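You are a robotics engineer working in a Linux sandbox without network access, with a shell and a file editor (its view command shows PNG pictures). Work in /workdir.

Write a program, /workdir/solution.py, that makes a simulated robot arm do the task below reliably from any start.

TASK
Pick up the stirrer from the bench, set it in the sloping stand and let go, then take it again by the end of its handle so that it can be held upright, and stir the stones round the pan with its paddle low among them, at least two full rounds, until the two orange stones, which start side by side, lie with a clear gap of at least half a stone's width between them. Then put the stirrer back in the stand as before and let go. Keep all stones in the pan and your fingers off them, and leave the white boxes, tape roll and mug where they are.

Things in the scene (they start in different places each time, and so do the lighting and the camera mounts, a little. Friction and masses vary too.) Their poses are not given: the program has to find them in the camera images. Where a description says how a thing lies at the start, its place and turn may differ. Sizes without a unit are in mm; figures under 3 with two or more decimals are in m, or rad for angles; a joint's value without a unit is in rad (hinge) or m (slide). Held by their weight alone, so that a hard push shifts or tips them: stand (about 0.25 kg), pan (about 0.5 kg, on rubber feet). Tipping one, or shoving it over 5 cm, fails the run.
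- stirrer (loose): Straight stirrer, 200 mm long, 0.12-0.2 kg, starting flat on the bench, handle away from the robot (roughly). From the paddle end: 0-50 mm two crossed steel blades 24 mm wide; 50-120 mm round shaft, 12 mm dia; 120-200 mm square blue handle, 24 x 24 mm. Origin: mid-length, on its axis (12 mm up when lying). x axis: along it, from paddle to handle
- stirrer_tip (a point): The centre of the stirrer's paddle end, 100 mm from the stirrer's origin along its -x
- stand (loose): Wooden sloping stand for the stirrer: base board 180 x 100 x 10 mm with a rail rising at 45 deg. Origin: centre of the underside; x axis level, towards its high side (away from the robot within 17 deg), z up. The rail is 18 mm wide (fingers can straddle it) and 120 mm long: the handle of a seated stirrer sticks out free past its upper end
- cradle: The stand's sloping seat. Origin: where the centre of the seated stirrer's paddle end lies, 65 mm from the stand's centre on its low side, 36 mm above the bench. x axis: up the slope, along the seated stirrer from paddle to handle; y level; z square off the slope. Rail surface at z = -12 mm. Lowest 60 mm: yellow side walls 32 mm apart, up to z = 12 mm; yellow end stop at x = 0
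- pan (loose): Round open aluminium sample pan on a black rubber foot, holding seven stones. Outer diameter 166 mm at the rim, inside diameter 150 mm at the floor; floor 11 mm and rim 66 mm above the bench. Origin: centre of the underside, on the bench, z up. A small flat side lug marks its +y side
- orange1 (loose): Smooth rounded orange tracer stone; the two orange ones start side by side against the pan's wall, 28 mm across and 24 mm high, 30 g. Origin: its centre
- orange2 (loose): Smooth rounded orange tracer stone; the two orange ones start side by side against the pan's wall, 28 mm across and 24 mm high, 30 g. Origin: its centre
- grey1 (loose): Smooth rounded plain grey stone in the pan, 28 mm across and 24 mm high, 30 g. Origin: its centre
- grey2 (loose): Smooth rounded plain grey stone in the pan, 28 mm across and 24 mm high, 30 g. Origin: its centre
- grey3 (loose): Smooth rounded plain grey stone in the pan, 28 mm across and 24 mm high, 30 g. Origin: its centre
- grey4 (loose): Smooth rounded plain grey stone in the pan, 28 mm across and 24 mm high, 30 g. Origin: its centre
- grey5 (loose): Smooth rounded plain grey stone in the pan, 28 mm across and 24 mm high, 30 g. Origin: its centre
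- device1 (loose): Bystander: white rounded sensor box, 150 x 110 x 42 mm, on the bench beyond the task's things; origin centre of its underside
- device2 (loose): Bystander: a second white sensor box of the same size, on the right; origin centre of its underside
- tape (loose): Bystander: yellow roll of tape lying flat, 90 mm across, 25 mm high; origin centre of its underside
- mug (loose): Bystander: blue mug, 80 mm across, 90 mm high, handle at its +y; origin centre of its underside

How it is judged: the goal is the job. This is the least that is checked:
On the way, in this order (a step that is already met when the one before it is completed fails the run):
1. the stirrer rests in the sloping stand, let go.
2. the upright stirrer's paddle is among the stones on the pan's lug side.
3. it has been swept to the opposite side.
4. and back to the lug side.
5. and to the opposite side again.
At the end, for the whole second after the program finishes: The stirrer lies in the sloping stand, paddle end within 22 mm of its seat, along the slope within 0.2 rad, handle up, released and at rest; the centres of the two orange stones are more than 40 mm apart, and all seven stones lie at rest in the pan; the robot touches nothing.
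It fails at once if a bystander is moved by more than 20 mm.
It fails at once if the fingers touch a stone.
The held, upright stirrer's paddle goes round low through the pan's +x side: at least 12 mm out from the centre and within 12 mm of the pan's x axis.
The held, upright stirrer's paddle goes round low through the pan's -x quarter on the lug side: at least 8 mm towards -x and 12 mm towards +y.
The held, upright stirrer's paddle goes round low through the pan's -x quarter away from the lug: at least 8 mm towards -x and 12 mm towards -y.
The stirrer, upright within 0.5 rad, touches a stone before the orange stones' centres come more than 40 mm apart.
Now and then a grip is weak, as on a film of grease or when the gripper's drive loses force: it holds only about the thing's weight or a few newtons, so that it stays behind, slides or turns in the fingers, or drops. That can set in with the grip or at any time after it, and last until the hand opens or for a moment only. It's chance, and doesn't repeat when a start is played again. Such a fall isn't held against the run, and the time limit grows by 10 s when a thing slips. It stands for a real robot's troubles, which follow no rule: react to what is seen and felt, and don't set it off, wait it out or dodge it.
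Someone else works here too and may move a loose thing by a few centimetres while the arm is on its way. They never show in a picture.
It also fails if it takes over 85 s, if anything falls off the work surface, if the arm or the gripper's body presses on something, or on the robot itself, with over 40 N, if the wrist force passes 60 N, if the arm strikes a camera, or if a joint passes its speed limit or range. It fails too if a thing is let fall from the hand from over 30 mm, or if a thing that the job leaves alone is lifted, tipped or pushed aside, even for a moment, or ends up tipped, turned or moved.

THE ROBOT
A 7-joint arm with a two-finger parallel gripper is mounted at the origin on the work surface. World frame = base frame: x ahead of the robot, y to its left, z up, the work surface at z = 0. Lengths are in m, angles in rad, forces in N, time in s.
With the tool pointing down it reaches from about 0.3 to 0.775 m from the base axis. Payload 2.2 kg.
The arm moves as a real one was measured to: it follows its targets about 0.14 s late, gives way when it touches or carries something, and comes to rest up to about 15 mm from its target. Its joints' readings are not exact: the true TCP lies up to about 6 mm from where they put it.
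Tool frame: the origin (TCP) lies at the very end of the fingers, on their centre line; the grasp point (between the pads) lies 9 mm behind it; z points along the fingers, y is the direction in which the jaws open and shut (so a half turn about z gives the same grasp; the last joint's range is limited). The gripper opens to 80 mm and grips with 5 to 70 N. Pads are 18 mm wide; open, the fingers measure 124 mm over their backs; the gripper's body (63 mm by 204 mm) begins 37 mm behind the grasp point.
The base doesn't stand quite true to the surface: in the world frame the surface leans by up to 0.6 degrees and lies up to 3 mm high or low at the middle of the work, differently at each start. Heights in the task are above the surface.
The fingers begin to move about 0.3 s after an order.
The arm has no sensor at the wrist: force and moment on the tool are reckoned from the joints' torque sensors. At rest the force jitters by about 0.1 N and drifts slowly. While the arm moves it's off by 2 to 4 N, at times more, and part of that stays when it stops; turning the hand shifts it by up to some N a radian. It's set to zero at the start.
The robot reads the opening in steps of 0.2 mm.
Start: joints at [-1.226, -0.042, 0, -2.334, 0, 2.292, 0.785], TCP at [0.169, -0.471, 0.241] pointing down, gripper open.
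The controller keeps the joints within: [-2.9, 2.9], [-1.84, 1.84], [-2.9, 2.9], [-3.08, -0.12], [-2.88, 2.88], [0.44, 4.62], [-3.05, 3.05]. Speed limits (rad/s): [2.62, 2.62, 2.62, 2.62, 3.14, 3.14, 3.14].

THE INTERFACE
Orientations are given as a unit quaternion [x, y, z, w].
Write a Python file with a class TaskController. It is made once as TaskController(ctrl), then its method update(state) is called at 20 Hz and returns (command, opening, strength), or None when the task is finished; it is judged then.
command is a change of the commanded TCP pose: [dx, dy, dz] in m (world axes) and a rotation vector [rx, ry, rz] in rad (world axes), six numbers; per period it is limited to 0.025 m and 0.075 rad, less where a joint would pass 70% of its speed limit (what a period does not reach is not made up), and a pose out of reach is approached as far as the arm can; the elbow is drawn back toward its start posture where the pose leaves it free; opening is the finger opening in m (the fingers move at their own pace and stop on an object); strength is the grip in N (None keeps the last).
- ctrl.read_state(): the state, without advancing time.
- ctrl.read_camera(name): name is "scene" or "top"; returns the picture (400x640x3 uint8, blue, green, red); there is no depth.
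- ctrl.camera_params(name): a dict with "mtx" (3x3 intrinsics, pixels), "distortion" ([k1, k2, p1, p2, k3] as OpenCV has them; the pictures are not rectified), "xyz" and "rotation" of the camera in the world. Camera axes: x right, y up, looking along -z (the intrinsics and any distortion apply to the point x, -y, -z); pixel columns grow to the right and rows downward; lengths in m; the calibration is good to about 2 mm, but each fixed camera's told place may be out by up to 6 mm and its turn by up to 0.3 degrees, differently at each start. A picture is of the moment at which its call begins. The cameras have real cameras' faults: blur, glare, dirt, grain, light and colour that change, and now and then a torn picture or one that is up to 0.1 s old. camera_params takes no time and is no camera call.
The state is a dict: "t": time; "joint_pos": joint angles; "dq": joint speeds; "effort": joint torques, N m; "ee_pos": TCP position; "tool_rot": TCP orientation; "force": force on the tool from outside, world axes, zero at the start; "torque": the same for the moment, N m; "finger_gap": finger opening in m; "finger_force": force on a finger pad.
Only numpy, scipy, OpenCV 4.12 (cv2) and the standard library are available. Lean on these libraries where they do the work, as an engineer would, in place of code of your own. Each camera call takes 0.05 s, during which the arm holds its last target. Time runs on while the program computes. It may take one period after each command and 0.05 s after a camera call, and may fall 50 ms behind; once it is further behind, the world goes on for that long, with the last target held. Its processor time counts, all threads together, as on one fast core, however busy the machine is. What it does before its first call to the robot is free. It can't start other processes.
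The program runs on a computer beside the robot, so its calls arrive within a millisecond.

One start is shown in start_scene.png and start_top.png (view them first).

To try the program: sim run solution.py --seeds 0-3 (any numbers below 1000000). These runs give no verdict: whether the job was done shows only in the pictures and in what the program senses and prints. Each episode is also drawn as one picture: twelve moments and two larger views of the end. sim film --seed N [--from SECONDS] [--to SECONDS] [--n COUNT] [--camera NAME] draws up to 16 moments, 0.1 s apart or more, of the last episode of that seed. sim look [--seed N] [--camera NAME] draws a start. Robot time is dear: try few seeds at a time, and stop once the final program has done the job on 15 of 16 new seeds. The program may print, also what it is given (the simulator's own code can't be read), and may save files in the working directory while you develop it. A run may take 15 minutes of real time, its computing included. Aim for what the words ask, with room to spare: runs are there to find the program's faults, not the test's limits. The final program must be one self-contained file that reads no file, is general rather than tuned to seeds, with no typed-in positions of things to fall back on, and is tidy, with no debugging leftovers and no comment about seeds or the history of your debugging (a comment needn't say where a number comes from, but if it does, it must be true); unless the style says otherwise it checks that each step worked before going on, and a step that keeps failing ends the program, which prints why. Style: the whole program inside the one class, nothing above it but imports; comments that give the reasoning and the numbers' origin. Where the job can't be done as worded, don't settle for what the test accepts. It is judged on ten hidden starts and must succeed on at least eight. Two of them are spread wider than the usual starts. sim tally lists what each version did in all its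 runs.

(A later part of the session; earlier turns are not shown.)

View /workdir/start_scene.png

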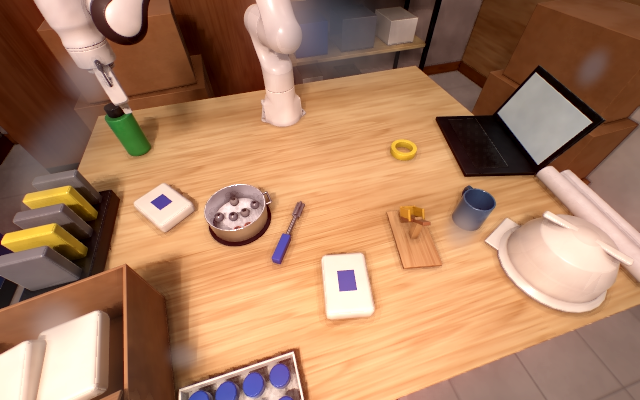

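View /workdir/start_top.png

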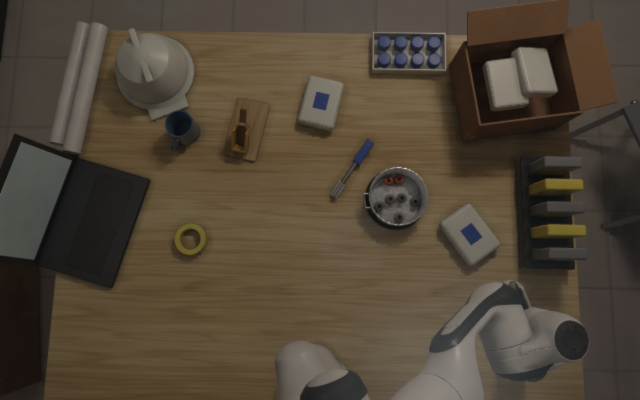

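```bash
cd /workdir/dev; python3 show.py 1; cp m0.png m1.png; python3 show.py 0; python3 tr.py 1 0 50 4
```

View /workdir/dev/m0.png

View /workdir/dev/m1.png

View /workdir/pics/film_27_1.png

```text
0.00 pick/travel/move [ 169.5 -470.1  250.3] [-0.5 -0.5  0.1] [-0.  -0.  -0.1] F [0. 0. 0.] 80.6 0
1.81 pick/travel/move [ 185.3 -454.6  246.7] [-15.5 -15.5   3.5] [-0.3 -0.8 -1.8] F [-1.3 -0.4  0.2] 80.6 0
2.01 pick/travel/move [ 227.1 -413.5  237.1] [-39.1 -43.    6.6] [-0.1 -2.4 -4.4] F [-1.7 -0.8  1.4] 74.3 0
2.21 pick/travel/move [ 273.5 -367.8  226.5] [-37.9 -49.6   3.4] [ 0.7 -2.7 -4.9] F [ 0.3 -0.5 -0.7] 54.9 0
2.41 pick/travel/move [ 320.  -322.2  215.8] [-32.3 -44.6   3. ] [ 0.8 -2.8 -4.7] F [ 0.6  1.6 -0.7] 46.2 0
2.61 pick/travel/move [ 366.4 -276.5  205.2] [-35.8 -39.8   7.9] [ 0.6 -2.8 -4.6] F [ 0.4  0.8 -1. ] 46.0 0
2.81 pick/travel/move [ 412.9 -230.9  194.5] [-44.9 -35.   13. ] [ 0.1 -2.9 -4.6] F [ 0.7  1.4 -0.3] 46.0 0
3.01 pick/travel/move [ 459.3 -185.2  183.9] [-51.1 -33.6  14.9] [ 0.  -2.9 -4.4] F [0.1 1.3 0.1] 46.0 0
3.21 pick/travel/move [ 505.8 -139.6  173.3] [-52.7 -35.4  15.8] [ 0.4 -2.9 -4.3] F [ 1.6  0.9 -0.3] 46.0 0
3.41 pick/travel/move [551.9 -94.3 162.7] [-52.7 -36.7  15.5] [ 0.9 -2.7 -4.2] F [1.  1.7 0. ] 46.0 0
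3.61 pick/travel/move [584.1 -62.6 155.3] [-39.3 -23.   12.1] [ 1.2 -1.9 -2.7] F [ 2.3  3.  -1.4] 46.0 0
3.81 pick/travel/move [589.8 -57.  154. ] [-11.3   2.1   1.7] [ 0.9 -0.4 -0.2] F [ 1.3  5.2 -2. ] 46.0 0
4.22 pick/move [591.1 -57.  154. ] [ 4.3 -2.6 -7.2] [-0.3  0.2 -0.6] F [ 1.1  4.3 -1.9] 46.0 0
4.42 pick/move [606.8 -57.  153.7] [-9.5 -4.  -5.5] [-0.7  0.1 -0.5] F [ 0.2  4.1 -2.8] 46.0 0
4.62 pick/move [626.6 -57.  142.8] [-20.   -3.   12.5] [-1.2 -0.2 -0. ] F [-0.2  2.7 -1.4] 46.0 0
4.82 pick/move [629.8 -57.  114. ] [-6.9 -0.5 35.3] [-0.9 -0.4  0.2] F [2.2 3.4 1.4] 46.0 0
5.02 pick/move [629.8 -57.   82.1] [-1.8 -0.1 33.7] [-0.5  0.4  0. ] F [2.7 2.7 1.1] 46.0 0
5.22 pick/move [629.8 -57.   58. ] [-1.1 -0.5 19. ] [-0.2  0.6 -0. ] F [2.6 4.1 0.3] 46.0 0
5.42 pick/move [629.8 -57.   52.6] [-0.4 -0.4 -0.2] [-0.1  0.6 -0.1] F [ 2.   2.9 -0. ] 46.0 0
5.62 pick/settle [629.8 -57.   52.6] [ 2.1  0.  -3.2] [ 0.   0.2 -0. ] F [ 0.7  2.8 -0. ] 46.0 0
5.82 pick/settle [629.8 -57.   52.6] [ 4.5  0.4 -1.7] [ 0.1 -0.1 -0. ] F [ 0.5  2.5 -0.4] 46.0 0
6.02 pick/settle [629.8 -57.   52.6] [ 4.5 -0.1 -1.4] [ 0.  -0.1 -0. ] F [ 0.4  2.8 -0.6] 46.0 0
6.22 pick/settle [629.8 -57.   52.6] [ 4.6 -0.4 -0.2] [-0.  -0.1 -0. ] F [ 0.5  2.9 -0.8] 46.0 0
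6.42 pick/settle [629.8 -57.   52.6] [ 2.6 -0.2  0.3] [-0. -0.  0.] F [ 0.7  3.  -0.7] 46.0 0
6.62 pick/move [626.  -59.   48.4] [3.6 1.9 4.1] [-0.  0.  0.] F [ 2.2  3.2 -0.5] 46.0 0
6.82 pick/move [619.3 -62.5  41. ] [5.9 3.5 7.2] [-0.  -0.   0.1] F [2.7 4.  0.3] 46.0 0
7.02 pick/feel_down/feel_down/move [618.5 -62.9  37.5] [ 0.2 -0.1  2.5] [-0.   0.1  0. ] F [ 3.5  3.5 -0. ] 46.0 0
7.22 pick/feel_down/feel_down/move [618.5 -62.9  32.5] [-2.1 -1.1  4.4] [ 0.   0.1 -0.1] F [3.  2.9 0. ] 46.0 0
7.42 pick/feel_down/feel_down/move [618.5 -62.9  27.5] [-2.1  0.6  8.6] [ 0.  -0.1  0. ] F [2.3 2.3 0.1] 46.0 0
7.62 pick/feel_down/feel_down/move [618.5 -62.9  22.5] [-2.5  1.3 11.5] [ 0.  -0.1  0. ] F [2.  2.7 0.4] 46.0 0
7.82 pick/feel_down/feel_down/move [618.5 -62.9  17.5] [-3.9  0.5  7.9] [ 0.1 -0.   0. ] F [2.6 2.8 1.2] 46.0 0
8.02 pick/move [618.5 -62.9  21.7] [-4.4 -0.  -1.1] [0.2 0.  0.2] F [0.  2.7 4.8] 46.0 2
8.22 pick/fingers/wait [618.5 -62.9  21.7] [-4.3  0.  -0.9] [0.1 0.  0.2] F [0.2 2.7 3.1] 46.0 1
8.42 pick/fingers/wait [618.5 -62.9  21.7] [-4.2  0.3 -0.9] [0.1 0.  0.1] F [2.4 2.8 0.6] 43.8 0
8.62 pick/fingers/wait [618.5 -62.9  21.7] [-3.1  0.2 -2.1] [0.1 0.  0. ] F [-0.6  3.   2.7] 26.1 66
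8.82 pick/move [618.5 -62.9  24.4] [-2.7  0.2 -4.7] [ 0. -0. -0.] F [1.3 2.8 0.9] 25.9 66
9.02 pick/move [618.5 -62.9  45.7] [ -1.2  -0.2 -24.8] [ 0.  -0.2 -0. ] F [ 1.1  2.6 -2.2] 25.9 65
9.22 pick/move [618.5 -62.9  67.7] [  4.1  -1.3 -35.9] [-0.2 -0.4  0. ] F [ 2.   2.6 -3.7] 25.9 65
9.42 seat/travel/move [618.5 -62.9  72.4] [  7.   -1.1 -15.3] [-0.2 -0.3 -0. ] F [ 1.7  3.  -3.9] 25.9 65
9.62 seat/travel/move [618.5 -62.9  94.8] [  7.5  -0.1 -19.4] [-0.1 -0.3 -0. ] F [ 2.5  3.5 -3.2] 25.9 65
9.82 seat/travel/move [615.2 -52.7 145.7] [  8.6 -10.2 -49.5] [-0.2  1.7 -1.5] F [ 0.9  2.6 -5. ] 25.9 65
10.02 seat/travel/move [601.8 -10.6 176.7] [ 24.2 -41.2 -32.9] [-0.2  5.8 -5.9] F [ 2.4  0.8 -3.5] 25.9 65
10.22 seat/travel/move [584.7  42.7 198.2] [ 35.  -48.4 -14.7] [-0.1  7.6 -7.9] F [ 3.4  0.8 -2.8] 25.9 65
10.42 seat/travel/move [567.6  96.2 219.7] [ 32.1 -39.9 -15.3] [-0.9  8.2 -6.8] F [ 2.   3.3 -2.1] 25.9 65
10.62 seat/travel/move [550.5 149.6 241.1] [ 26.6 -38.4 -17.5] [-1.9  8.3 -5.9] F [ 2.1  3.  -2.6] 25.9 65
10.82 seat/travel/move [533.6 202.5 261.8] [ 22.5 -40.  -16.5] [-2.9  8.  -5.2] F [ 1.6  3.7 -1.5] 25.9 65
11.02 seat/travel/move [522.3 238.  255.7] [ 13.4 -25.5   9.2] [-2.7  5.3 -2.8] F [ 1.   4.4 -0.4] 25.9 65
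11.22 seat/travel/move [520.5 243.5 227.1] [-3.2 -2.5 33.1] [-1.4  1.3  0.2] F [-0.3  3.5  0.7] 25.9 65
11.42 seat/settle [520.5 243.5 222.7] [-11.5  -2.3  11.8] [-0.7  0.3  0.5] F [-0.6  4.2 -0.2] 25.9 65
11.62 seat/settle [520.5 243.5 222.7] [-7.2 -7.7 -4.5] [0.  0.5 0.1] F [-0.7  3.5 -1. ] 25.9 65
11.82 seat/settle [520.5 243.5 222.7] [-0.2 -2.5 -4. ] [0.3 0.1 0. ] F [-1.   2.6 -2. ] 25.9 65
12.02 seat/move [520.5 243.5 222.4] [2.7 4.3 1.2] [ 0.5 -0.5  0.4] F [-0.1  2.4 -1.6] 25.9 65
12.37 seat/move [521.  243.4 218.2] [2.6 2.7 4.5] [ 0.2 -0.9  0.2] F [-0.5  3.  -0.7] 25.9 65
12.57 seat/settle [521.  243.4 218. ] [2.5 0.8 3. ] [ 0.1 -0.5 -0.6] F [-0.5  3.8  0.7] 25.9 65
12.77 seat/settle [521.  243.4 218. ] [2.3 1.4 1.4] [ 0.2 -0.1 -0.6] F [-0.9  4.   1.2] 25.9 65
12.97 seat/settle [521.  243.4 218. ] [ 1.4  0.8 -0.4] [-0.1  0.1 -0.2] F [-0.2  4.2  0.8] 25.9 65
13.17 seat/settle [521.  243.4 218. ] [ 0.5 -0.2 -1.8] [-0.3  0.3 -0. ] F [-0.2  3.9  0.9] 25.9 65
13.37 seat/settle [521.  243.4 218. ] [ 0.5 -0.2 -1.9] [-0.3  0.3 -0. ] F [-0.1  3.9  1. ] 25.9 65
13.57 seat/feel_down/feel_down/move [521.  243.4 213.5] [0.6 0.4 3.2] [-0.1  0.1  0. ] F [-0.   4.   0.8] 25.9 65
13.77 seat/feel_down/feel_down/move [521.  243.4 207.5] [-0.7 -0.6  7.7] [0.  0.  0.1] F [0.4 4.5 0.2] 25.9 65
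13.97 seat/feel_down/feel_down/move [521.  243.4 201.5] [-2.  -1.8  9. ] [-0.1 -0.   0.4] F [-0.2  5.   0.4] 25.9 65
14.17 seat/feel_down/feel_down/move [521.  243.4 195.5] [-3.3 -2.1  5.8] [-0.1  0.1  0.4] F [-0.1  4.6  0.8] 25.9 65
14.37 seat/feel_down/feel_down/move [521.  243.4 189.5] [-4.7 -1.7  2.7] [0.1 0.3 0.1] F [-0.9  4.4  0.1] 25.9 65
14.57 seat/feel_down/feel_down/move [521.  243.4 183.5] [-2.8 -0.8  4.1] [ 0.1  0.2 -0. ] F [-1.3  4.3 -0.3] 25.9 65
14.77 seat/feel_down/feel_down/move [521.  243.4 177.5] [0.2 0.2 6.2] [ 0.  -0.  -0.1] F [-1.2  4.3  0. ] 25.9 65
14.97 seat/feel_down/feel_down/move [521.  243.4 171.5] [1.1 0.3 6. ] [ 0.  -0.1 -0. ] F [-1.   4.6  0.5] 25.9 65
15.17 seat/feel_down/feel_down/move [521.  243.4 165.5] [0.6 0.2 5.4] [-0.1 -0.1  0.1] F [-1.5  3.3  1.7] 25.9 65
15.37 seat/feel_down/feel_down/move [521.  243.4 159.5] [0.3 0.3 7. ] [-0.2 -0.2  0.3] F [-1.8  3.3  2.9] 25.9 66
15.57 seat/let_go/fingers/wait [521.  243.4 165.8] [1.1 0.6 0.1] [ 0.1 -0.4  0.1] F [-2.4  2.2  2.4] 25.9 65
15.77 seat/let_go/fingers/wait [521.  243.4 165.8] [2.1 0.9 0.9] [ 0.4 -0.3 -0.5] F [-2.7  2.7  1.1] 25.9 65
15.97 seat/let_go/fingers/wait [521.  243.4 165.8] [3.  2.1 1.6] [ 0.5 -0.4 -0.7] F [-2.   3.2  0.2] 32.2 0
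16.17 seat/let_go/fingers/wait [521.  243.4 165.8] [3.7 3.3 2.4] [ 0.6 -0.4 -0.7] F [-2.1  2.9  0.5] 51.6 0
16.37 seat/let_go/fingers/wait [521.  243.4 165.8] [4.7 3.6 2.6] [ 0.6 -0.4 -0.8] F [-2.3  2.9  0.5] 59.8 0
16.57 seat/let_go/move [519.  242.9 169.2] [ 7.4  4.4 -0.8] [ 0.5 -0.5 -0.7] F [-2.4  3.   0.6] 60.0 0
16.77 seat/let_go/move [505.1 239.1 191. ] [ 20.6   7.  -23. ] [ 0.  -0.5 -0.3] F [-1.6  3.5  0.5] 60.0 0
16.97 seat/let_go/move [479.1 232.  215.7] [ 38.9  11.  -35.1] [-0.5 -0.9  0.1] F [-0.2  3.6 -0.5] 60.0 0
17.17 seat/let_go/move [463.  227.6 225.9] [ 30.4  10.8 -16.8] [-1.  -0.9  0.5] F [0.1 5.9 1.7] 60.0 0
17.37 seat/let_go/wait [461.7 227.3 226.6] [6.4 2.5 1.2] [0.1 0.  0.1] F [1.  4.2 0.3] 60.0 0
17.83 pick/move [464.4 228.1 225.9] [-9.4 -2.5  5. ] [ 1.1 -1.1 -0.3] F [0.5 5.  1.5] 60.0 0
18.03 pick/move [469.7 229.7 224.4] [-13.   -6.3   5.2] [ 1.3 -2.9 -0.9] F [-1.   5.5  1.2] 60.0 0
18.23 pick/move [478.3 232.2 221.9] [-16.2 -12.6   6.2] [ 1.4 -5.  -1.2] F [-1.3  3.1  1.8] 60.0 0
18.43 pick/move [493.  236.6 217.8] [-23.4 -14.3   7.7] [ 1.7 -8.3 -1.6] F [-1.7  3.1  1.1] 60.0 0
18.63 pick/move [508.3 241.1 213.5] [-27.7 -10.1  10.8] [ 1.9 -9.  -1.6] F [-0.   3.6  0.6] 60.0 0
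18.83 pick/move [523.5 245.7 209.2] [-27.5  -8.5  12.9] [ 1.6 -9.5 -1.7] F [0.3 3.5 0.6] 60.0 0
19.03 pick/move [537.1 249.7 203.1] [-24.9  -8.1  13.7] [ 1.1 -8.8 -1.6] F [ 0.2  3.2 -0.3] 60.0 0
19.23 pick/move [542.4 251.3 195.3] [-12.8  -3.8  11.2] [-0.2 -4.2 -0.7] F [1.5 3.8 0.4] 60.0 0
19.43 pick/settle [542.6 251.3 193.8] [ 1.4  1.1 -5.3] [-0.8 -0.5  0.2] F [ 2.   4.4 -1.5] 60.0 0
19.63 pick/settle [542.6 251.3 193.8] [  6.8   2.7 -11.1] [-0.3  0.7  0.2] F [ 0.6  3.8 -1.4] 60.0 0
19.83 pick/settle [542.6 251.3 193.8] [ 8.4  3.7 -5.5] [0.5 0.6 0.1] F [ 0.9  3.2 -2.8] 60.0 0
20.03 pick/settle [542.6 251.3 193.8] [7.2 4.9 2.5] [1.3 0.4 0.2] F [ 1.8  3.8 -2.2] 60.0 0
20.23 pick/settle [542.6 251.3 193.8] [0.7 1.1 4.7] [0.8 0.6 0.5] F [ 1.6  4.6 -1.7] 60.0 0
20.43 pick/move [542.5 251.3 193.5] [-2.9 -1.   1.6] [0.1 0.4 0.3] F [ 2.1  4.8 -1.9] 60.0 0
20.63 pick/move [539.5 251.1 187. ] [-0.1 -0.4  4.9] [-0.1  0.1  0. ] F [ 2.1  3.6 -0.5] 60.0 0
20.83 pick/move [535.2 250.7 177.9] [3.2 0.1 9. ] [-0.  -0.1 -0.1] F [1.7 3.3 0.1] 60.0 0
21.03 pick/move [531.  250.3 168.8] [3.8 0.  9.2] [ 0.  -0.1 -0.1] F [ 2.   4.  -0.3] 60.0 0
21.23 pick/move [528.  250.1 162.3] [2.1 0.  6.1] [ 0. -0. -0.] F [ 2.8  3.9 -0.6] 60.0 0
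21.43 pick/settle [527.9 250.1 162. ] [-1.3 -0.1  0. ] [-0.   0.1  0. ] F [ 2.1  4.3 -0.4] 60.0 0
21.63 pick/settle [527.9 250.1 162. ] [-1.3 -0.3 -0.6] [-0.  0.  0.] F [2.1 4.5 0.1] 60.0 0
21.83 pick/fingers/wait [527.9 250.1 162. ] [-0.9 -0.7 -0.7] [ 0.  0. -0.] F [1.9 4.8 0. ] 60.0 0
22.03 pick/fingers/wait [527.9 250.1 162. ] [-0.9 -0.7 -0.8] [ 0.  0. -0.] F [ 1.8  4.8 -0.2] 57.9 0
22.23 pick/fingers/wait [527.9 250.1 162. ] [-1.  -0.6 -0.9] [ 0.  0. -0.] F [ 1.9  4.7 -0.2] 39.3 0
22.43 pick/fingers/wait [527.9 250.1 162. ] [-0.9 -0.5 -0.9] [ 0.  0. -0.] F [1.7 4.6 0.1] 23.8 69
22.63 pick/move [527.9 250.1 164.7] [-0.8 -0.7 -3.6] [ 0.  0. -0.] F [ 1.5  4.8 -0. ] 24.0 12
22.83 pick/move [527.9 250.1 186. ] [ -0.6  -0.5 -23.6] [ 0.  -0.1 -0. ] F [ 1.7  4.3 -1.9] 24.0 5
23.03 pick/move [527.9 250.1 208. ] [ -0.3  -0.2 -30.3] [ 0.1 -0.3  0. ] F [ 0.7  5.6 -3.9] 23.5 70
23.23 stir/travel/move [527.9 250.1 212.7] [-0.1  0.5 -6.9] [ 0.2 -0.3 -0. ] F [ 2.3  5.  -3.5] 23.5 70
23.43 stir/travel/move [527.8 248.2 233.5] [ -0.4   1.9 -13.1] [ 0.1 -0.1  0. ] F [ 2.3  4.9 -4. ] 23.5 70
23.63 stir/travel/move [526.1 219.5 267.9] [  2.   27.5 -33.4] [-0.7  3.1  1. ] F [ 1.7  6.3 -4.9] 23.5 70
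23.83 stir/travel/move [522.6 158.3 280.7] [ 14.6  63.8 -13. ] [-1.8  6.4  1.5] F [ 2.9  6.6 -2.3] 23.5 70
24.03 stir/travel/move [518.9  93.1 289.9] [24.6 65.5 -0.3] [-1.7  7.   0.7] F [ 2.1  5.9 -2.9] 23.5 70
24.23 stir/travel/move [515.1  27.8 299. ] [23.  56.1 -0.8] [-1.2  7.4  0.3] F [ 1.5  5.5 -1.7] 23.5 70
24.43 stir/travel/move [511.4 -37.4 308.2] [17.9 53.6 -2.9] [-0.8  7.6  0.2] F [ 0.1  5.3 -2.1] 23.5 70
24.63 stir/travel/move [ 507.7 -102.7  317.4] [13.3 52.2 -4. ] [-1.   7.7  0.3] F [ 1.9  5.1 -1.9] 23.5 70
24.83 stir/travel/move [ 504.3 -161.2  318.9] [ 8.3 44.7  2.7] [-1.1  7.   0.3] F [ 0.7  4.3 -1.4] 23.5 70
25.03 stir/travel/move [ 503.  -183.2  287.8] [ 0.9 12.3 33.3] [-0.3  3.1 -0.3] F [1.3 2.6 0.2] 23.5 70
25.23 stir/travel/move [ 503.  -183.8  270.2] [-8.9 -3.1 26.5] [ 0.4  0.3 -0.4] F [-0.5  4.4  1. ] 23.5 70
25.43 stir/settle [ 503.  -183.8  269.9] [-8.2 -0.5  1.7] [ 0.1  0.4 -0.3] F [-0.2  3.7 -0.3] 23.5 70
25.63 stir/settle [ 503.  -183.8  269.9] [-2.7  4.6 -7. ] [-0.2  0.3  0. ] F [-0.3  3.5 -1.3] 23.5 70
25.83 stir/move [ 503.  -183.9  269.2] [ 2.7  4.8 -1.7] [-0.2 -0.3  0.1] F [ 0.1  5.3 -1.4] 23.5 70
26.18 stir/move [ 503.8 -185.8  252. ] [ 2.6  1.5 18.2] [-0.2 -0.7 -0.1] F [ 0.4  5.  -1.1] 23.5 70
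26.38 stir/move [ 504.6 -188.   231.9] [ 0.5  3.  25.4] [ 0.6 -0.5  0.2] F [0.6 4.1 0.3] 23.5 70
26.58 stir/feel_down/feel_down/move [ 504.7 -188.2  226.8] [0.2 0.5 7. ] [0.3 0.2 0.2] F [ 0.4  3.4 -0.7] 23.5 70
26.78 stir/feel_down/feel_down/move [ 504.7 -188.2  220.8] [ 0.6  0.  -0.8] [-0.2  0.6  0. ] F [0.2 3.3 0.2] 23.5 70
26.98 stir/feel_down/feel_down/move [ 504.7 -188.2  214.8] [1.2 0.  2.9] [-0.1  0.2 -0. ] F [-0.1  3.5  0.1] 23.5 70
27.18 stir/feel_down/feel_down/move [ 504.7 -188.2  208.8] [ 1.2 -0.7  8.3] [ 0.1 -0.3  0. ] F [0.  3.3 0.2] 23.5 70
27.38 stir/feel_down/feel_down/move [ 504.7 -188.2  202.8] [ 1.  -0.7  8.8] [ 0.1 -0.3  0. ] F [ 0.1  4.  -0.3] 23.5 70
27.58 stir/feel_down/feel_down/move [ 504.7 -188.2  196.8] [0.5 0.1 5.4] [ 0. -0.  0.] F [-0.4  3.7 -0.1] 23.5 70
27.78 stir/feel_down/feel_down/move [ 504.7 -188.2  190.8] [-0.2  0.4  3.3] [-0.1  0.1 -0. ] F [0.1 4.1 0.6] 23.5 70
27.98 stir/move [ 504.7 -188.2  195.7] [ 0.4  0.  -2. ] [-0.1 -0.3 -0. ] F [-1.1  5.   4.7] 23.5 70
28.18 stir/move [ 506.3 -189.8  198.7] [-1.3  1.1 -5. ] [-0.  -0.4 -0.1] F [-0.4  4.9  3.8] 23.5 70
28.38 stir/move [ 519.7 -201.   198.7] [-14.4  10.6  -4.3] [-0.4 -0.3  0.3] F [ 0.2  4.5 -0.7] 23.5 70
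28.58 stir/move [ 536.6 -210.3  198.7] [-23.1  11.1   0.5] [-0.4 -0.3  0.5] F [-1.1  4.6 -1.3] 23.5 70
28.78 stir/move [ 555.4 -206.5  198.7] [-23.2  -3.1   3.5] [-0.3 -0.3  0.3] F [-0.4  3.3 -0.7] 23.5 70
28.98 stir/move [ 573.8 -201.8  198.7] [-18.8  -5.8   0.4] [-0.2  0.   0.1] F [-0.3  3.9 -1.4] 23.5 70
29.18 stir/move [ 589.6 -193.5  198.7] [-13.   -7.   -2.6] [0.  0.2 0.1] F [-1.6  5.6 -0.8] 23.5 70
29.38 stir/move [ 590.4 -174.4  198.7] [  1.4 -17.6  -3.4] [0.3 0.4 0.1] F [-2.   2.5 -0.3] 23.5 70
29.58 stir/move [ 582.8 -156.1  198.7] [ 12.  -27.5  -4.3] [0.  0.6 0.3] F [-3.7 -0.7  1.6] 23.5 70
29.78 stir/move [ 568.9 -142.2  198.7] [ 22.4 -31.3  -5. ] [-0.5  0.1  0. ] F [-3.4 -2.   1.3] 23.5 70
29.98 stir/move [ 550.7 -134.6  198.7] [ 27.  -17.8  -4.9] [-0.3  0.2  0.2] F [ 0.5  0.4 -1.9] 23.5 70
30.18 stir/move [ 530.9 -134.5  198.7] [25.5 -3.  -4.6] [-0.1  0.4  0. ] F [ 0.8  3.6 -1.6] 23.5 70
30.38 stir/move [ 512.7 -142.1  198.7] [24.6 11.3  2. ] [ 0.2 -0.3 -0.8] F [ 3.7  3.1 -0.6] 23.5 70
30.58 stir/move [ 498.7 -156.   198.7] [19.2 16.5  6.6] [-0.3 -0.9 -0.7] F [ 3.9  4.1 -0.9] 23.5 70
30.78 stir/move [ 491.1 -174.2  198.7] [ 8.4 18.   4.8] [-0.7 -0.7 -0.7] F [ 4.2  4.  -0.5] 23.5 70
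30.98 stir/move [ 491.  -193.9  198.7] [-1.2 22.9  4.1] [-0.1 -0.3 -0.3] F [6.4 5.3 0.5] 23.5 70
31.18 stir/move [ 498.5 -212.2  198.7] [-15.6  23.4   4.2] [ 0.  0. -0.] F [ 1.6  6.2 -0.7] 23.5 70
31.38 stir/move [ 512.4 -226.2  198.7] [-27.2  25.4   5.8] [1.2 0.3 0.1] F [ 0.9  6.5 -0.8] 23.5 70
31.58 stir/move [ 530.6 -233.8  198.7] [-30.4  16.2   3.8] [ 1.1  0.  -0.2] F [-1.1  7.4  0.7] 23.5 70
31.78 stir/move [ 550.3 -233.9  198.7] [-28.6   9.7  -1.1] [1.5 0.3 0.6] F [-2.1  9.9 -0.4] 23.5 70
31.98 stir/move [ 568.6 -226.5  198.7] [-22.5  -4.7  -3.1] [0.5 0.3 1. ] F [-1.1  5.7 -0.5] 23.5 70
32.18 stir/move [ 582.7 -212.6  198.7] [-17.5 -20.   -4.6] [-0.1  0.6  0.5] F [-4.3  5.9  0.3] 23.5 70
32.38 stir/move [ 590.3 -194.4  198.7] [ -9.9 -25.   -3.9] [-0.1  0.5  0.3] F [-3.5  4.1 -0.2] 23.5 70
32.58 stir/move [ 590.5 -174.7  198.7] [ -0.  -25.1  -3.8] [-0.   0.5  0.2] F [-3.6  3.4 -1.2] 23.5 70
32.78 stir/move [ 583.  -156.4  198.7] [ 13.3 -25.1  -4.7] [-0.2  0.3  0.1] F [-4.8  1.8  0.6] 23.5 70
32.98 stir/move [ 569.2 -142.3  198.7] [ 23.2 -23.7  -4.9] [-0.5 -0.1 -0.1] F [-1.5  1.2  0.5] 23.5 70
33.18 stir/move [ 551.  -134.6  198.7] [30.4 -9.6 -4. ] [-0.6 -0.3  0.3] F [ 0.4  3.  -0.1] 23.5 70
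33.38 stir/move [ 531.3 -134.5  198.7] [29.8  2.8 -1.5] [-0.2 -0.1 -0.2] F [ 1.3  3.  -0.9] 23.5 70
33.58 stir/move [ 513.  -141.9  198.7] [24.3 11.5  1.8] [ 0.1 -0.2 -0.8] F [ 0.4  3.8 -0.8] 23.5 70
33.78 stir/move [ 498.9 -155.7  198.7] [15.2 17.   2.5] [-0.1 -0.2 -0.6] F [ 1.9  4.9 -1. ] 23.5 70
33.98 stir/move [ 491.2 -173.9  198.7] [ 4.6 17.3  1.5] [-0.5 -0.2 -0.5] F [ 1.2  4.2 -0.9] 23.5 70
34.18 stir/move [ 491.  -193.6  198.7] [-5.3 17.4  1.2] [-0.7 -0.1 -0.3] F [ 1.3  5.6 -0.5] 23.5 70
34.38 stir/move [ 498.4 -211.9  198.7] [-16.1  22.7   3. ] [ 0.1  0.1 -0.1] F [ 1.2  7.1 -1.6] 23.5 70
34.58 stir/move [ 512.2 -226.   198.7] [-22.2  23.5   9.4] [ 0.5 -0.4  0. ] F [-0.3  6.3  0.4] 23.5 70
34.78 stir/move [ 530.3 -233.8  198.7] [-24.4  15.1   7.6] [ 0.9 -0.5 -0.2] F [ 0.1  6.8 -0.9] 23.5 70
34.98 stir/move [ 550.  -234.   198.7] [-22.9   9.    0.9] [ 1.3 -0.   0.7] F [-0.8  9.1  0.8] 23.5 70
35.18 stir/move [ 568.4 -226.7  198.7] [-21.5  -5.3  -4.5] [0.7 0.6 0.9] F [-5.3  8.4  2.5] 23.5 70
35.38 stir/move [ 582.5 -212.9  198.7] [-19.7 -18.   -4.5] [0.4 1.  0.5] F [-6.6  6.5  1.4] 23.5 70
35.58 stir/move [ 590.3 -194.7  198.7] [-11.1 -24.2  -4.5] [0.2 0.8 0.3] F [-6.6  3.8  0.9] 23.5 70
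35.78 stir/move [ 590.5 -175.   198.7] [  0.2 -25.8  -3.7] [-0.4  0.4  0.1] F [-6.5  2.3  0.1] 23.5 70
35.98 stir/move [ 583.2 -156.7  198.7] [ 15.3 -28.2  -2.4] [-0.7 -0.2  0.1] F [-4.3  2.   1.1] 23.5 70
36.18 stir/move [ 569.4 -142.5  198.7] [ 27.6 -21.7  -4.8] [-0.5 -0.4 -0. ] F [-1.8  2.6 -0.4] 23.5 70
36.38 stir/move [ 551.3 -134.7  198.7] [35.5 -8.7 -3. ] [-0.6 -0.6  0.2] F [ 1.3  3.8 -0.7] 23.5 70
36.58 stir/move [ 531.6 -134.5  198.7] [33.6  1.1 -0.9] [-0.4 -0.2 -0.1] F [ 1.8  3.5 -1.8] 23.5 70
36.78 stir/move [ 513.2 -141.7  198.7] [27.3 10.9  1. ] [ 0.2  0.  -0.8] F [ 2.1  4.  -1.4] 23.5 70
36.98 stir/move [ 499.1 -155.5  198.7] [18.9 15.4  2.9] [-0.2 -0.3 -0.6] F [ 1.7  4.5 -0.3] 23.5 70
37.18 stir/move [ 491.2 -173.6  198.7] [ 8.1 15.6  2.8] [-0.7 -0.5 -0.6] F [ 3.6  4.8 -1.6] 23.5 70
37.38 stir/move [ 490.9 -193.3  198.7] [-0.4 16.8  4. ] [-0.9 -0.5 -0.4] F [ 4.8  5.4 -1.4] 23.5 70
37.58 stir/move [ 498.2 -211.7  198.7] [-12.7  22.7   4.2] [-0.1 -0.1 -0.1] F [ 3.6  7.1 -1.9] 23.5 70
37.78 stir/move [ 511.9 -225.9  198.7] [-23.6  22.    8.1] [ 0.5 -0.2 -0.1] F [ 0.5  6.2 -0.6] 23.5 70
37.98 stir/move [ 530.  -233.7  198.7] [-30.2  11.    5. ] [ 0.6 -0.2 -0.4] F [-1.9  5.6 -0.6] 23.5 70
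38.18 stir/move [ 549.7 -234.1  198.7] [-28.8  -0.8  -0.8] [ 0.1 -0.   0.5] F [-1.5  5.  -0.5] 23.5 70
38.38 stir/move [ 568.1 -226.8  198.7] [-23.4 -12.5  -3.7] [-0.2  0.2  0.7] F [-0.7  2.  -1.3] 23.5 70
38.58 stir/move [ 582.3 -213.1  198.7] [-15.2 -19.1  -3.5] [-0.   0.2  0.5] F [-2.8  4.1 -0.5] 23.5 70
38.78 stir/move [ 589.4 -199.4  198.7] [ -4.9 -13.9  -2.2] [0.5 0.3 0.4] F [ 0.1  3.6 -0.6] 23.5 70
38.98 stir/move [ 588.5 -198.   199.1] [ 4.9 -0.5 -0.7] [0.5 0.3 0.4] F [-1.7  3.4 -0.4] 23.5 70
39.18 stir/move [ 581.9 -196.1  212.1] [ 11.4  -2.3 -14.3] [0.3 0.3 0.1] F [-2.   3.8  0.2] 23.5 70
39.38 stir/move [ 579.2 -195.3  247.7] [ 13.9  -3.3 -43.4] [-0.3  0.1 -0.1] F [-0.9  4.2 -3. ] 23.5 70
39.58 stir/move [ 579.2 -195.3  287.7] [ 13.7  -2.1 -47.6] [-0.6 -0.4 -0.2] F [ 0.9  4.2 -2.2] 23.5 70
39.78 stir/move [ 579.2 -195.3  319.7] [  8.2   0.8 -31.6] [-0.4 -0.7 -0.1] F [-0.   4.4 -2.5] 23.5 70
39.98 stir/move [ 579.2 -195.3  327.7] [ 2.3  2.3 -3.8] [-0.2 -0.8 -0. ] F [-0.1  3.8 -0.6] 23.5 70
40.18 stir/settle [ 579.2 -195.3  327.7] [-1.9  1.1  3.6] [-0.  -0.3 -0. ] F [ 0.5  4.  -1.7] 23.5 70
40.38 stir/settle [ 579.2 -195.3  327.7] [-3.3  0.5  2.5] [0. 0. 0.] F [-0.   4.5 -0.6] 23.5 70
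40.58 seat/travel/move [ 579.1 -194.8  327.7] [-3.3 -0.1  0.5] [0.1 0.2 0. ] F [ 0.3  4.2 -0.3] 23.5 70
40.93 seat/travel/move [ 576.7 -174.   326.6] [ -1.  -20.8  -0.8] [ 0.3 -1.5 -0.2] F [ 0.2  3.8 -0. ] 23.5 70
41.13 seat/travel/move [ 570.  -116.5  320.5] [  5.9 -61.2   0.6] [ 0.7 -4.6 -0.8] F [ 0.3  0.6 -0.4] 23.5 70
41.33 seat/travel/move [562.4 -51.4 312.4] [ 13.8 -66.5  -0.7] [ 1.3 -5.2 -0.7] F [ 1.   2.2 -1. ] 23.5 70
41.53 seat/travel/move [554.9  13.7 304.4] [ 12.7 -58.2   0.1] [ 1.7 -5.3 -0.5] F [ 1.5  4.9 -1.3] 23.5 70
41.73 seat/travel/move [547.3  78.7 296.3] [  4.4 -57.8   5.8] [ 1.7 -5.6 -0.5] F [ 1.3  3.3 -0.6] 23.5 70
41.93 seat/travel/move [539.8 143.8 288.2] [ -2.3 -60.5  12.1] [ 1.6 -6.  -0.5] F [ 2.1  4.3 -2. ] 23.5 70
42.13 seat/travel/move [532.4 206.9 278.4] [ -4.  -60.8  14.8] [ 1.6 -6.  -0.5] F [ 1.4  2.4 -1.6] 23.5 70
42.33 seat/travel/move [528.3 242.8 248.1] [ -5.2 -36.3  33.1] [ 1.1 -3.8 -0.2] F [ 2.1  4.6 -1.4] 23.5 70
42.53 seat/travel/move [527.8 246.6 221.4] [-4.1 -3.2 27.6] [ 0.4 -0.9  0.3] F [ 1.6  6.5 -2.7] 23.5 70
42.73 seat/settle [527.8 246.6 219.3] [-0.1 -0.7 -3.8] [-0.1  1.  -0. ] F [ 0.8  4.3 -4.5] 23.5 70
42.93 seat/settle [527.8 246.6 219.3] [ 5.7 -4.3 -7.8] [-0.4  0.8 -0.6] F [ 0.1  3.6 -4.1] 23.5 70
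43.13 seat/settle [527.8 246.6 219.3] [ 7.1  0.4 -1.3] [-0.4 -0.1 -0.2] F [ 0.5  3.6 -3.8] 23.5 70
43.48 seat/move [527.8 246.6 218.2] [4.8 3.7 5.8] [-0.8 -0.7  0.3] F [ 2.1  4.9 -3.8] 23.5 70
43.68 seat/move [527.8 246.6 213.4] [2.8 1.2 6.5] [-0.7 -0.4 -0.2] F [ 2.5  4.6 -3. ] 23.5 70
43.88 seat/settle [527.8 246.6 213.3] [-0.  -1.1 -0.8] [-0.3  0.1 -0.4] F [ 2.7  4.  -2.3] 23.5 70
44.08 seat/settle [527.8 246.6 213.3] [-0.9 -1.  -2.4] [-0.   0.2 -0.2] F [ 2.4  3.7 -2. ] 23.5 70
44.28 seat/settle [527.8 246.6 213.3] [-0.9  0.1 -0.1] [ 0. -0.  0.] F [ 2.2  3.9 -3.5] 23.5 70
44.48 seat/feel_down/feel_down/move [527.8 246.6 207.3] [-0.7  0.2  6.9] [ 0.  -0.2  0.1] F [ 1.7  3.9 -3.3] 23.5 70
44.68 seat/feel_down/feel_down/move [527.8 246.6 201.3] [-1.2 -0.8  9.7] [ 0.  -0.2  0. ] F [ 2.3  4.2 -3.4] 23.5 70
44.88 seat/feel_down/feel_down/move [527.8 246.6 195.3] [-2.7 -1.9  9.9] [-0.  -0.2  0. ] F [ 1.9  3.4 -2.3] 23.5 70
45.08 seat/feel_down/feel_down/move [527.8 246.6 189.3] [-2.5 -1.3  7.7] [-0.  -0.2  0. ] F [ 1.3  3.8 -2.4] 23.5 70
45.28 seat/feel_down/feel_down/move [527.8 246.6 183.3] [-1.9 -0.7  3.8] [-0.  0. -0.] F [ 1.7  4.3 -1.5] 23.5 70
45.48 seat/feel_down/feel_down/move [527.8 246.6 177.3] [-1.2 -0.5  2.9] [-0.   0.1 -0. ] F [ 2.5  4.4 -2.2] 23.5 70
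45.68 seat/feel_down/feel_down/move [527.8 246.6 171.3] [-0.5 -0.3  5.1] [ 0.  0. -0.] F [ 2.   3.9 -2. ] 23.5 70
45.88 seat/feel_down/feel_down/move [527.8 246.6 165.3] [0.2 0.1 6.7] [ 0.  -0.1  0. ] F [ 1.3  3.7 -1.8] 23.5 70
46.08 seat/feel_down/feel_down/move [527.8 246.6 159.3] [-1.   0.1  7.9] [-0.1  0.3  0. ] F [-0.9  3.9  0.6] 23.5 70
46.28 seat/wait [527.8 246.6 165.3] [-1.8  0.1 -0.9] [-0.1  0.6  0. ] F [-0.9  3.2  3.2] 23.5 70
46.48 seat/let_go/fingers/wait [527.8 246.6 165.3] [-1.8  0.1 -0.9] [-0.1  0.6  0. ] F [-1.   3.4  4. ] 23.5 70
46.68 seat/let_go/fingers/wait [527.8 246.6 165.3] [-1.2  0.3 -1. ] [-0.1  0.5  0. ] F [ 0.9  4.4 -0.6] 25.7 0
46.88 seat/let_go/fingers/wait [527.8 246.6 165.3] [ 1.1  0.4 -1.1] [ 0. -0. -0.] F [ 1.   4.2 -0.7] 44.3 0
47.08 seat/let_go/fingers/wait [527.8 246.6 165.3] [ 1.2  0.4 -1.1] [ 0.  -0.1 -0. ] F [ 0.9  4.3 -0.6] 59.2 0
47.28 seat/let_go/move [528.4 246.8 166.8] [ 0.7  0.3 -2.7] [ 0.  -0.1 -0. ] F [ 0.8  4.3 -0.7] 60.0 0
47.48 seat/let_go/move [534.  248.2 184.8] [ -4.3  -1.  -20. ] [ 0.   0.1 -0. ] F [ 0.3  4.1 -1.5] 60.0 0
47.68 seat/let_go/move [525.7 246.  208.8] [ 11.    3.3 -31.3] [-0.8  3.4 -0.1] F [ 2.1  3.7 -2.4] 60.0 0
47.88 seat/let_go/move [498.3 238.9 218.3] [ 41.2  13.7 -15.8] [-1.3  6.7  0.1] F [ 3.5  5.3 -1.2] 60.0 0
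48.08 seat/let_go/move [470.9 231.7 225. ] [48.8 19.8 -7.2] [-0.9  6.8  0.8] F [ 3.7  4.8 -0.1] 60.0 0
48.28 seat/let_go/move [464.2 229.9 226.6] [21.8 12.4 -1.2] [0.4 2.8 1. ] F [1.7 5.2 0.2] 60.0 0
```

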